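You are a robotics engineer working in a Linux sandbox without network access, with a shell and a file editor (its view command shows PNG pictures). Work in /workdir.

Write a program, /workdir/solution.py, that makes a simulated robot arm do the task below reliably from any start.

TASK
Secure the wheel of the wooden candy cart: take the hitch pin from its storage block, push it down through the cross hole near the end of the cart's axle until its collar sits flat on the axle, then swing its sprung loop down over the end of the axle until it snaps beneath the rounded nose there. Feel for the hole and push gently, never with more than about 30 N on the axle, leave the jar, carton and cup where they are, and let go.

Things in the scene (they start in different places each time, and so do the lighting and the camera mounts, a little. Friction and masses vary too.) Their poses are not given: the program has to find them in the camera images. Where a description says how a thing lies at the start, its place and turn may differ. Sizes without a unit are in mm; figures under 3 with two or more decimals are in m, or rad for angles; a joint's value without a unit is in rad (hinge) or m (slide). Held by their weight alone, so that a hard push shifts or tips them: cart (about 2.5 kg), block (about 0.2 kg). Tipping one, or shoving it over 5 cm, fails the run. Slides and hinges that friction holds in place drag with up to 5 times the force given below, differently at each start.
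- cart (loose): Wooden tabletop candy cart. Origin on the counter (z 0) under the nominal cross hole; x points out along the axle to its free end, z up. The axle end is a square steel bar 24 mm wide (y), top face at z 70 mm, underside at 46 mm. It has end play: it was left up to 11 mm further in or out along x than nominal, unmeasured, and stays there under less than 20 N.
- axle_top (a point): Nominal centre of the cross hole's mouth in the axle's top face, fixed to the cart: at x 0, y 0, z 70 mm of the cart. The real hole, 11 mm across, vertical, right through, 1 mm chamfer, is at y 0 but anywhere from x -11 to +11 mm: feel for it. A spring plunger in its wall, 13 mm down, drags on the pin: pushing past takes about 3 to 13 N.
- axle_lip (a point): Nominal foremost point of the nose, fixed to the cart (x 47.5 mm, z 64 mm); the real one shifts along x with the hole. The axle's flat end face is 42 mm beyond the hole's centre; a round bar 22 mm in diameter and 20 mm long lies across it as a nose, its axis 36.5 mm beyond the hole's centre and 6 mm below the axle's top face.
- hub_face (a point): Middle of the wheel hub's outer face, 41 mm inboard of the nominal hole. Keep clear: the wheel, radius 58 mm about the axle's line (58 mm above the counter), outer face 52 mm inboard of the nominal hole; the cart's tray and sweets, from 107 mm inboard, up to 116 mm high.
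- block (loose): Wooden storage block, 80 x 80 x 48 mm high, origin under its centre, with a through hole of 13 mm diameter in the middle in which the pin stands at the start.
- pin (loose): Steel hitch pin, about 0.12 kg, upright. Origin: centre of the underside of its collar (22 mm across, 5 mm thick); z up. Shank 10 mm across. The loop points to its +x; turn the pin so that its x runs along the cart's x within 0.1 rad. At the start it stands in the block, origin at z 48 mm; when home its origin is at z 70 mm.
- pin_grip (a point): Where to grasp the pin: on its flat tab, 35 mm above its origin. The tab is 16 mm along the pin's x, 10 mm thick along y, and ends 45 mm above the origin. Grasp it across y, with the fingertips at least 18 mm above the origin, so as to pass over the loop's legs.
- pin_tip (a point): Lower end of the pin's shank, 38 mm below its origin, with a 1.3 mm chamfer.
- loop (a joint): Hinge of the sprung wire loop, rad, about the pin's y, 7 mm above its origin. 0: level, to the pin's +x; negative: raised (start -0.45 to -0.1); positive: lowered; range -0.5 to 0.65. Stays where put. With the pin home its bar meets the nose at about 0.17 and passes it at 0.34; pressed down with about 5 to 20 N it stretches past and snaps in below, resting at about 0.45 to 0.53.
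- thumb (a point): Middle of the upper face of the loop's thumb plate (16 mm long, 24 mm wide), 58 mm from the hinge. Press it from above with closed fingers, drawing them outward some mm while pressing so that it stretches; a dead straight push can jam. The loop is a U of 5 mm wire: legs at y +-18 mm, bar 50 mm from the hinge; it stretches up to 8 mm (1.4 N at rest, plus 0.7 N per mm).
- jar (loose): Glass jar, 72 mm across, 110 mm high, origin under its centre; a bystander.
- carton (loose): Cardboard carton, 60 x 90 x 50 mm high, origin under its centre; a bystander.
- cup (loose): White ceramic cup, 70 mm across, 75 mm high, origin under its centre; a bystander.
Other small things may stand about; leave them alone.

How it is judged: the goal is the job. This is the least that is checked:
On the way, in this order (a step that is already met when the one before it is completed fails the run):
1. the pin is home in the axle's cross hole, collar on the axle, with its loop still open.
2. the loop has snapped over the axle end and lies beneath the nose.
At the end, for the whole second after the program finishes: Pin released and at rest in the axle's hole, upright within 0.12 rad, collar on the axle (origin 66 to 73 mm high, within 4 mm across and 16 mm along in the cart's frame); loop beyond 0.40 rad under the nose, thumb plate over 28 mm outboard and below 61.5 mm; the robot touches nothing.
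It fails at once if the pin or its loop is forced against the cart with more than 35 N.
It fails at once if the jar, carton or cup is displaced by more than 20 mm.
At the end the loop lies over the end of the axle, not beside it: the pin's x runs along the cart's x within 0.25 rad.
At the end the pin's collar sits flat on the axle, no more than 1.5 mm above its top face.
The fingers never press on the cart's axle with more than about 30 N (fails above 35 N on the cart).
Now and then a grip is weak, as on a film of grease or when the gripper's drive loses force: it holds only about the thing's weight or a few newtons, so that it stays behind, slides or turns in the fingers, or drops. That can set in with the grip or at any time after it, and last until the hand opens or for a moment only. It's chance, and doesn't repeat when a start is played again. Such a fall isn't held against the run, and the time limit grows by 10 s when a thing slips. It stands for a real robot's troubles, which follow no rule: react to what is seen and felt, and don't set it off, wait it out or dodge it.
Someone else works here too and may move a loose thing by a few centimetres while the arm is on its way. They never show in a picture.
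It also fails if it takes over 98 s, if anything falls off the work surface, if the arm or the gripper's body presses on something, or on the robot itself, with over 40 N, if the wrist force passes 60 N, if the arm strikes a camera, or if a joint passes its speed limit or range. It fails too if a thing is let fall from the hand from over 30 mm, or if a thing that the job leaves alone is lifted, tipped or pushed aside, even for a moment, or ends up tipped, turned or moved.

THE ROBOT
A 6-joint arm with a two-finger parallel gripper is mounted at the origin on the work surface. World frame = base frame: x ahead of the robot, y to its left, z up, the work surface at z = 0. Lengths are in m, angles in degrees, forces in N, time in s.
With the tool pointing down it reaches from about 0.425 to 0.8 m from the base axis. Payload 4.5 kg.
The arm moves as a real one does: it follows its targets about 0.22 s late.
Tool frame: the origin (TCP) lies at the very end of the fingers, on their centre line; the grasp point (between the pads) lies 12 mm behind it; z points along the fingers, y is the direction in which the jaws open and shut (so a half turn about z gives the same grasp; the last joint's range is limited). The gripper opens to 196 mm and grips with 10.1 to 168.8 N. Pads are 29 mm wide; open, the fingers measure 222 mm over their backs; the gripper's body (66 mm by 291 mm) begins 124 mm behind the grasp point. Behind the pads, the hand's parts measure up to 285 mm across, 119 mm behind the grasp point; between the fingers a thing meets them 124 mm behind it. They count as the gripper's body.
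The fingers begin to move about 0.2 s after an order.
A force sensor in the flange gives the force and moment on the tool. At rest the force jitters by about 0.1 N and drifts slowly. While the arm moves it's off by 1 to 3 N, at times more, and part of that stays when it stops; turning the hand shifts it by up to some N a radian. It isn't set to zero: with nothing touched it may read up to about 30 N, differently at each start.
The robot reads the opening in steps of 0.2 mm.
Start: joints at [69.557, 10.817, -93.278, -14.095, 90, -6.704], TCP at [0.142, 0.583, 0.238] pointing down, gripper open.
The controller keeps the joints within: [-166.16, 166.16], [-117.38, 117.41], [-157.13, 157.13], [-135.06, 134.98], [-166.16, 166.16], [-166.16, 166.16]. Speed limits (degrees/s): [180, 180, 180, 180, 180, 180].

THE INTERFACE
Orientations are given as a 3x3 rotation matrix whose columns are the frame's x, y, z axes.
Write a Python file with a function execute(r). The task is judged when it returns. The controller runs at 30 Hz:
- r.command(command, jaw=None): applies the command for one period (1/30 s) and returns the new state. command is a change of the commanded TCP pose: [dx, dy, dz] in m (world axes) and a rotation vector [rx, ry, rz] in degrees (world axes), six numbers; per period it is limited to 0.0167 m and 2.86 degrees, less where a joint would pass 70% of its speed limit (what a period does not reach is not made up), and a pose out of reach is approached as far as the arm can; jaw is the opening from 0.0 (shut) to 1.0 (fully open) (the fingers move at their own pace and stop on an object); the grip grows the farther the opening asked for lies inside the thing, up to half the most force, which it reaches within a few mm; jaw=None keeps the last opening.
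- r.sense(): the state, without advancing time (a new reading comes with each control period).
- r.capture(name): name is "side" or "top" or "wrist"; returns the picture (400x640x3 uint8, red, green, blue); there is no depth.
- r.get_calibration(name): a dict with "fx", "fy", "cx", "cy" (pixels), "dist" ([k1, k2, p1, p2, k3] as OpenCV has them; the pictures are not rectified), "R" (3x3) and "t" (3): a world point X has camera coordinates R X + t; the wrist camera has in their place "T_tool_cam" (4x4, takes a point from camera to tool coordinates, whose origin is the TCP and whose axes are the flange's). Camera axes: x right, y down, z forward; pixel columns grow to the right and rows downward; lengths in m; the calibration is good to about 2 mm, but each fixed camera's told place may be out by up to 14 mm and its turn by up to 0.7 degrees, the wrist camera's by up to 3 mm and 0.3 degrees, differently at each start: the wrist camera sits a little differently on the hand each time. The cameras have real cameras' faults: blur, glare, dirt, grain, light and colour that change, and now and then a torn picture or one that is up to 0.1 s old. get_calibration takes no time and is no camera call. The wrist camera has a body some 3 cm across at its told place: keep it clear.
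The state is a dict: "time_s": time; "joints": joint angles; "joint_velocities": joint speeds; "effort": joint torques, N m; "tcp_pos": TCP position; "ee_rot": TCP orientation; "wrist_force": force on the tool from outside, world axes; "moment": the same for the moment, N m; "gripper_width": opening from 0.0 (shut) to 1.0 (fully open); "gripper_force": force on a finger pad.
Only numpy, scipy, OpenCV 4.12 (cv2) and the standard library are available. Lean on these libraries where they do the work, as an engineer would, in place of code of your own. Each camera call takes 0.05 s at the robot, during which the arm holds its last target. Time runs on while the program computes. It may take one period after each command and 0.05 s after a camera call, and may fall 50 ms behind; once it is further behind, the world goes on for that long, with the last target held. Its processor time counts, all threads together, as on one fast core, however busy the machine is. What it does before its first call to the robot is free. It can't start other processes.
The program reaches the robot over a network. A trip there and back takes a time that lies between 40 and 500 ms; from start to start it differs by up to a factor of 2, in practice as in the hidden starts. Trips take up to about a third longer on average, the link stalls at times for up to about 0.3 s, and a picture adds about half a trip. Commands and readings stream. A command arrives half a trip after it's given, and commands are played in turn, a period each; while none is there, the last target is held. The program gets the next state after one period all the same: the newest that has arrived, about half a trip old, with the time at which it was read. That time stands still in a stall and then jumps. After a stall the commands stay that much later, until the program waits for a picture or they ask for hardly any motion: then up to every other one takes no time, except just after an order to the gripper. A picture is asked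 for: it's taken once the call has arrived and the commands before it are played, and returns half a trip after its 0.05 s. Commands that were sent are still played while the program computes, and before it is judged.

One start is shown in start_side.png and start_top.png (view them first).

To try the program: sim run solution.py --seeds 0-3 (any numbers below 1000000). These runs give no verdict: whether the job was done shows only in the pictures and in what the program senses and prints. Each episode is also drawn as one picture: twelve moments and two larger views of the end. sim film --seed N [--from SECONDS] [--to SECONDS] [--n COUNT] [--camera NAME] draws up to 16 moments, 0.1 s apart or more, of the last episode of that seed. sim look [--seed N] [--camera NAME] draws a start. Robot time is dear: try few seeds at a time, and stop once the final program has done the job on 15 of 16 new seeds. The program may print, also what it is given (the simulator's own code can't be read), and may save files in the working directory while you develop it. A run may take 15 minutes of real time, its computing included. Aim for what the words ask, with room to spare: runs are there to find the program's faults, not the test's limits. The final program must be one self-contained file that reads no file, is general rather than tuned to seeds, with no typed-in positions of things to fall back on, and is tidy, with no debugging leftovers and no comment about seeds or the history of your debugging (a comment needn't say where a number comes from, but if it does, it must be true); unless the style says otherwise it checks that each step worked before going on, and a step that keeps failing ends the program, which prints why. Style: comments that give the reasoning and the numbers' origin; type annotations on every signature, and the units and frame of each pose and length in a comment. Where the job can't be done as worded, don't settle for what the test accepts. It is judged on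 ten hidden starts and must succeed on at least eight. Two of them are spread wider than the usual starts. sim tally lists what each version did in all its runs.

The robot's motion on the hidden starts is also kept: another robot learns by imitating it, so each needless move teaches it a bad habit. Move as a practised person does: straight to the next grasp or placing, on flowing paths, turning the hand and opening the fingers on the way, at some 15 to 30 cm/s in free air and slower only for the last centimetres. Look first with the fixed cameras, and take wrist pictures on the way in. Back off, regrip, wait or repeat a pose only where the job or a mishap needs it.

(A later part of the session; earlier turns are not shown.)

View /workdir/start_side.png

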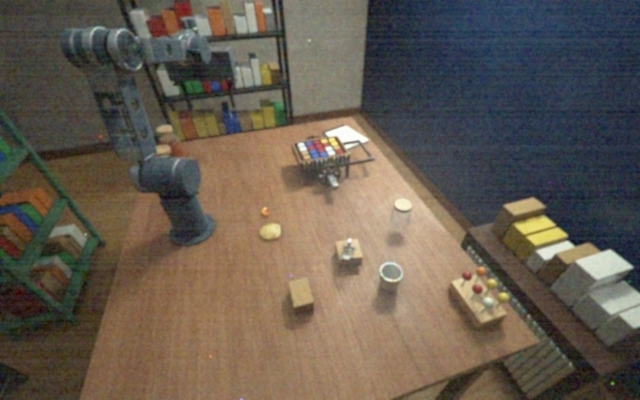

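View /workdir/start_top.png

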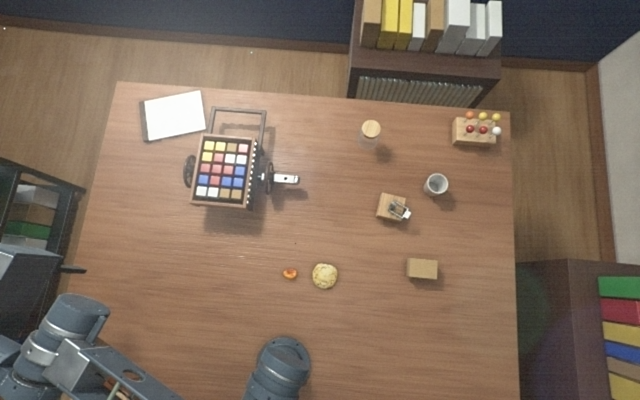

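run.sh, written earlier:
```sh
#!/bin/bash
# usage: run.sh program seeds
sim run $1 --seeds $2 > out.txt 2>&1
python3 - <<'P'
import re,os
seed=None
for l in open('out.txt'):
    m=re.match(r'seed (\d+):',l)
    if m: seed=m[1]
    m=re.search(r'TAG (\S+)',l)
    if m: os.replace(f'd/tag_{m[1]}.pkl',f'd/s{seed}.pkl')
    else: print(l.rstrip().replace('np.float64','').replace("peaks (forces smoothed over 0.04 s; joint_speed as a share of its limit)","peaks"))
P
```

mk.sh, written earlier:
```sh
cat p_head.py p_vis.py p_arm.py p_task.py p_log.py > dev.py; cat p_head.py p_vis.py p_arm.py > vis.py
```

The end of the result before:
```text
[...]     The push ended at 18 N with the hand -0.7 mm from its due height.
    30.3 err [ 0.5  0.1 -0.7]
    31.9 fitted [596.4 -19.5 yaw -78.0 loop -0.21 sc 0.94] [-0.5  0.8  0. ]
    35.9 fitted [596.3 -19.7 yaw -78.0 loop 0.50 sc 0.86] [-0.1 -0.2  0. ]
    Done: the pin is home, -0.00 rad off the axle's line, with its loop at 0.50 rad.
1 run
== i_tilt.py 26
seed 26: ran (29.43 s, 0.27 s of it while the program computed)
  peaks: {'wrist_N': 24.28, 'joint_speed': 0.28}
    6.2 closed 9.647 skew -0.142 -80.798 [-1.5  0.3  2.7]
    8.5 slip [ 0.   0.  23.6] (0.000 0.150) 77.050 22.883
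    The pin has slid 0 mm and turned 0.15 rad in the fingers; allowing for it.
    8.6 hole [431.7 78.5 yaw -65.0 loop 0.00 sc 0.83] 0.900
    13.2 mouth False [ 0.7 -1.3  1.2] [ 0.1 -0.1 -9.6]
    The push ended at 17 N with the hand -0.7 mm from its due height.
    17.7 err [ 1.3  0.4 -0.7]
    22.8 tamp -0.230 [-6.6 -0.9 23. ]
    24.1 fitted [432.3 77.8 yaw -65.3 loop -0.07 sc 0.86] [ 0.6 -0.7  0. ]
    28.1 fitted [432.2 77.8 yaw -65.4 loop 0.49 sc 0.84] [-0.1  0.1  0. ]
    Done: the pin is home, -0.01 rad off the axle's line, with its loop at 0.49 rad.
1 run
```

```bash
cd /workdir; grep -nE "LOG|DBG|pickle|seed" solution.py; md5sum solution.py; ./run.sh solution.py 500-515 | grep -vE "printed|drawn"; python3 - <<'E'
import cv2,glob,numpy as np
T=[]
for s in range(500,516):
    im=cv2.imread(glob.glob(f'pics/film_*_{s}.png')[0]); a=cv2.resize(im[755:935,200:360],(213,240),interpolation=cv2.INTER_CUBIC); b=cv2.resize(im[740:1060,680:1120],(280,240),interpolation=cv2.INTER_AREA)
    o=np.hstack([a,b]); cv2.putText(o,str(s),(4,18),0,.6,(0,255,0),2); T.append(o)
cv2.imwrite('m.png',np.vstack([np.hstack(T[i:i+4]) for i in range(0,16,4)]))
E
```

View /workdir/m.png

```text
7e96c893679c2efc6be3a29b89438c2b  solution.py
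seed 500: ran (27.69 s, 0.22 s of it while the program computed)
  peaks: {'wrist_N': 19.99, 'joint_speed': 0.46}; upsets: ['cart was moved 22 mm at 11.8 s']
    The pin slipped out of the fingers; looking for it in the block.
    The push ended at 18 N with the hand -0.5 mm from its due height.
    Done: the pin is home, -0.01 rad off the axle's line, with its loop at 0.52 rad.
seed 501: ran (25.47 s, 0.2 s of it while the program computed)
  peaks: {'wrist_N': 21.84, 'joint_speed': 0.34}
    The push ended at 20 N with the hand -0.6 mm from its due height.
    Done: the pin is home, -0.01 rad off the axle's line, with its loop at 0.48 rad.
seed 502: ran (24.52 s, 0.21 s of it while the program computed)
  peaks: {'wrist_N': 25.33, 'joint_speed': 0.42}; upsets: ['cart was moved 20 mm at 2.5 s']
    The push ended at 23 N with the hand -0.7 mm from its due height.
    Done: the pin is home, +0.00 rad off the axle's line, with its loop at 0.52 rad.
seed 503: ran (23.52 s, 0.23 s of it while the program computed)
  peaks: {'wrist_N': 19.02, 'joint_speed': 0.33}
    The push ended at 18 N with the hand -0.6 mm from its due height.
    Done: the pin is home, -0.01 rad off the axle's line, with its loop at 0.51 rad.
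seed 504: ran (23.58 s, 0.23 s of it while the program computed)
  peaks: {'wrist_N': 21.02, 'joint_speed': 0.45}
    The push ended at 20 N with the hand -0.7 mm from its due height.
    Done: the pin is home, -0.00 rad off the axle's line, with its loop at 0.50 rad.
seed 505: ran (29.74 s, 0.12 s of it while the program computed)
  peaks: {'wrist_N': 25.45, 'joint_speed': 0.33}
    The push ended at 18 N with the hand +1.9 mm from its due height.
    Done: the pin is home, -0.01 rad off the axle's line, with its loop at 0.51 rad.
seed 506: ran (27.87 s, 0.15 s of it while the program computed)
  peaks: {'wrist_N': 20.42, 'joint_speed': 0.25}; upsets: ['cart was moved 34 mm at 2.5 s']
    The pin slipped out of the fingers; looking for it in the block.
    The push ended at 19 N with the hand -0.6 mm from its due height.
    Done: the pin is home, -0.00 rad off the axle's line, with its loop at 0.48 rad.
seed 507: ran (24.4 s, 0.28 s of it while the program computed)
  peaks: {'wrist_N': 19.93, 'joint_speed': 0.28}
    The push ended at 19 N with the hand -0.8 mm from its due height.
    Done: the pin is home, -0.02 rad off the axle's line, with its loop at 0.51 rad.
seed 508: ran (23.43 s, 0.17 s of it while the program computed)
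  peaks: {'wrist_N': 17.91, 'joint_speed': 0.39}; upsets: ['cart was moved 34 mm at 7.8 s']
    The push ended at 17 N with the hand -0.5 mm from its due height.
    Done: the pin is home, -0.00 rad off the axle's line, with its loop at 0.50 rad.
seed 509: ran (24.98 s, 0.11 s of it while the program computed)
  peaks: {'wrist_N': 20.35, 'joint_speed': 0.22}
    The push ended at 20 N with the hand -0.8 mm from its due height.
    Done: the pin is home, -0.01 rad off the axle's line, with its loop at 0.51 rad.
seed 510: ran (36.31 s, 0.24 s of it while the program computed)
  peaks: {'wrist_N': 27.64, 'joint_speed': 0.4}
    The pin has slid 0 mm and turned 0.12 rad in the fingers; allowing for it.
    The push ended at 26 N with the hand +2.2 mm from its due height.
    Done: the pin is home, -0.02 rad off the axle's line, with its loop at 0.48 rad.
seed 511: ran (23.97 s, 0.12 s of it while the program computed)
  peaks: {'wrist_N': 19.46, 'joint_speed': 0.3}
    The push ended at 18 N with the hand -0.7 mm from its due height.
    Done: the pin is home, +0.01 rad off the axle's line, with its loop at 0.51 rad.
seed 512: ran (25.59 s, 0.17 s of it while the program computed)
  peaks: {'wrist_N': 21.61, 'joint_speed': 0.25}
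    The push ended at 20 N with the hand -0.7 mm from its due height.
    Done: the pin is home, -0.00 rad off the axle's line, with its loop at 0.49 rad.
seed 513: ran (23.21 s, 0.12 s of it while the program computed)
  peaks: {'wrist_N': 24.15, 'joint_speed': 0.28}; upsets: ['cart was moved 31 mm at 2.5 s']
    The push ended at 21 N with the hand -0.6 mm from its due height.
    Done: the pin is home, -0.01 rad off the axle's line, with its loop at 0.51 rad.
seed 514: ran (24.12 s, 0.12 s of it while the program computed)
  peaks: {'wrist_N': 18.53, 'joint_speed': 0.26}
    The push ended at 17 N with the hand -0.7 mm from its due height.
    Done: the pin is home, -0.01 rad off the axle's line, with its loop at 0.51 rad.
seed 515: ran (24.16 s, 0.29 s of it while the program computed)
  peaks: {'wrist_N': 18.72, 'joint_speed': 0.23}
    The push ended at 18 N with the hand -0.7 mm from its due height.
    Done: the pin is home, -0.01 rad off the axle's line, with its loop at 0.51 rad.
16 run
```

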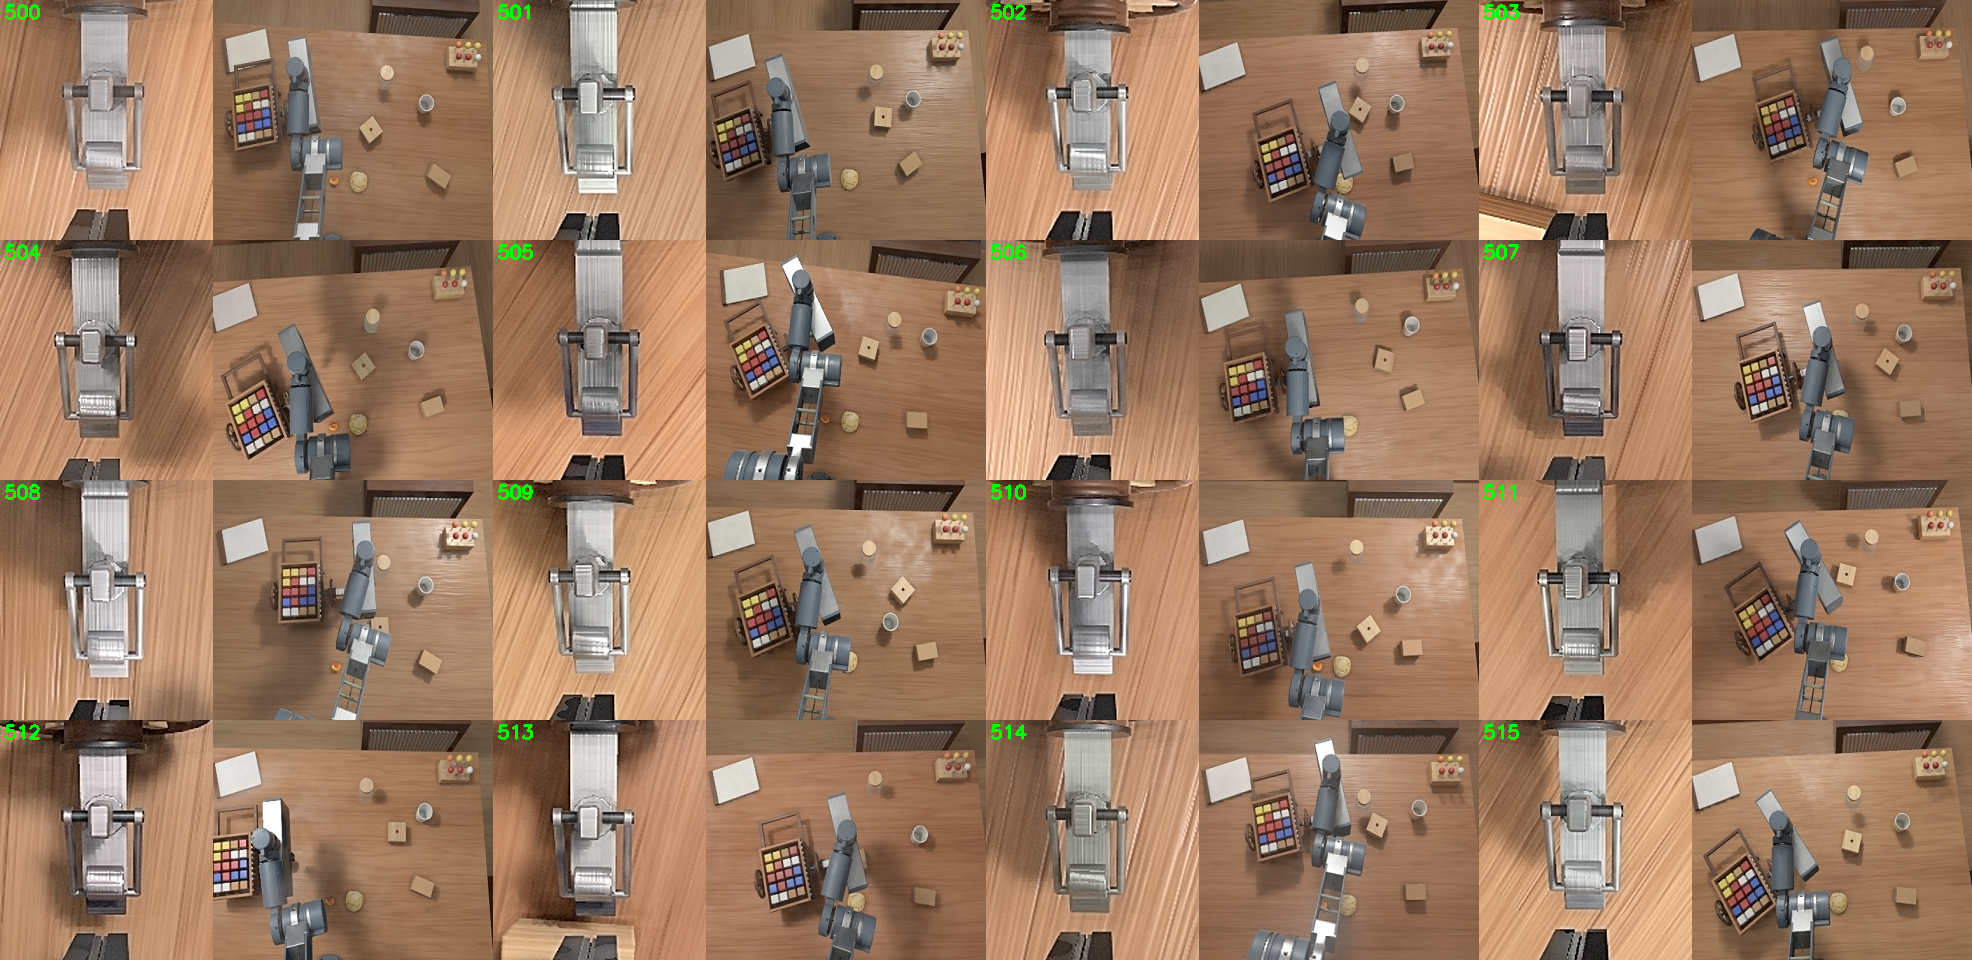

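```bash
cd /workdir; python3 - <<'E'
import ast,re
src=open('solution.py').read(); t=ast.parse(src)
for f in ast.walk(t):
    if isinstance(f,ast.FunctionDef):
        if f.returns is None or any(a.annotation is None and a.arg!='self' for a in f.args.args): print('unannotated',f.name)
names=[n.name for n in t.body if isinstance(n,(ast.FunctionDef,ast.ClassDef))]+re.findall(r'^([A-Z_]+) =',src,re.M)
print('unused',[n for n in names if len(re.findall(r'\b'+n+r'\b',src))<2], 'lines',src.count('\n'))
E
mkdir -p dev && mv d p_*.py i_*.py t[0-9]*.py dev.py dv.py u.py vis.py exp.py pb.py probe.py mk.sh run.sh out.txt m*.png dev/; md5sum solution.py; ls; sim tally | tail -8
```

```text
unused ['execute'] lines 949
7e96c893679c2efc6be3a29b89438c2b  solution.py
dev
pics
solution.py
start_side.png
start_top.png
version 17, solution.py: 16 runs, on seeds 200-215; peak wrist force 41 N, highest fall 0 mm, largest shift of a thing to be left alone 0 mm
version 18, dev.py: 4 runs, on seeds 202,208,319,407; peak wrist force 25 N, highest fall 0 mm, largest shift of a thing to be left alone 2 mm
version 19, dev.py: 4 runs, on seeds 206,208-209,407; peak wrist force 21 N, highest fall 0 mm, largest shift of a thing to be left alone 2 mm
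version 20, dev.py: 6 runs, on seeds 202,206,208-209,214,407; peak wrist force 25 N, highest fall 0 mm, largest shift of a thing to be left alone 2 mm
version 21, i_wedge.py: 1 runs, on seeds 12; peak wrist force 25 N, highest fall 0 mm, largest shift of a thing to be left alone 0 mm
version 22, i_miss.py: 1 runs, on seeds 17; peak wrist force 19 N, highest fall 0 mm, largest shift of a thing to be left alone 0 mm
version 23, i_tilt.py: 1 runs, on seeds 26; peak wrist force 24 N, highest fall 0 mm, largest shift of a thing to be left alone 0 mm
version 24, solution.py as it stands: 16 runs, on seeds 500-515; peak wrist force 28 N, highest fall 0 mm, largest shift of a thing to be left alone 1 mm
```

```bash
cd /workdir; (cat solution.py; echo "# a") > dev/a.py; (cat solution.py; echo "# b") > dev/b.py; sim run dev/a.py --seeds 206 | grep -E "peaks|Done|Stop"; sim run dev/b.py --seeds 208 | grep -E "peaks|Done|Stop"; sim tally | sed 's/peak wrist force//; s/largest shift of a thing to be left alone/shift/'
```

```text
  peaks (forces smoothed over 0.04 s; joint_speed as a share of its limit): {'wrist_N': 20.5, 'joint_speed': 0.4}; upsets: ['cart was moved 22 mm at 9.2 s']
    Done: the pin is home, -0.00 rad off the axle's line, with its loop at 0.50 rad.
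  peaks (forces smoothed over 0.04 s; joint_speed as a share of its limit): {'wrist_N': 19.4, 'joint_speed': 0.42}
    Done: the pin is home, -0.00 rad off the axle's line, with its loop at 0.51 rad.
versions 1-14: 64 runs
version 15, i_stop.py: 1 runs, on seeds 11;  32 N, highest fall 0 mm, shift 0 mm
version 16, i_stop.py: 1 runs, on seeds 11;  32 N, highest fall 0 mm, shift 0 mm
version 17, solution.py: 16 runs, on seeds 200-215;  41 N, highest fall 0 mm, shift 0 mm
version 18, dev.py: 4 runs, on seeds 202,208,319,407;  25 N, highest fall 0 mm, shift 2 mm
version 19, dev.py: 4 runs, on seeds 206,208-209,407;  21 N, highest fall 0 mm, shift 2 mm
version 20, dev.py: 6 runs, on seeds 202,206,208-209,214,407;  25 N, highest fall 0 mm, shift 2 mm
version 21, i_wedge.py: 1 runs, on seeds 12;  25 N, highest fall 0 mm, shift 0 mm
version 22, i_miss.py: 1 runs, on seeds 17;  19 N, highest fall 0 mm, shift 0 mm
version 23, i_tilt.py: 1 runs, on seeds 26;  24 N, highest fall 0 mm, shift 0 mm
version 24, solution.py as it stands: 16 runs, on seeds 500-515;  28 N, highest fall 0 mm, shift 1 mm
version 25, dev/a.py: 1 runs, on seeds 206;  20 N, highest fall 0 mm, shift 2 mm
version 26, dev/b.py: 1 runs, on seeds 208;  19 N, highest fall 0 mm, shift 0 mm
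```

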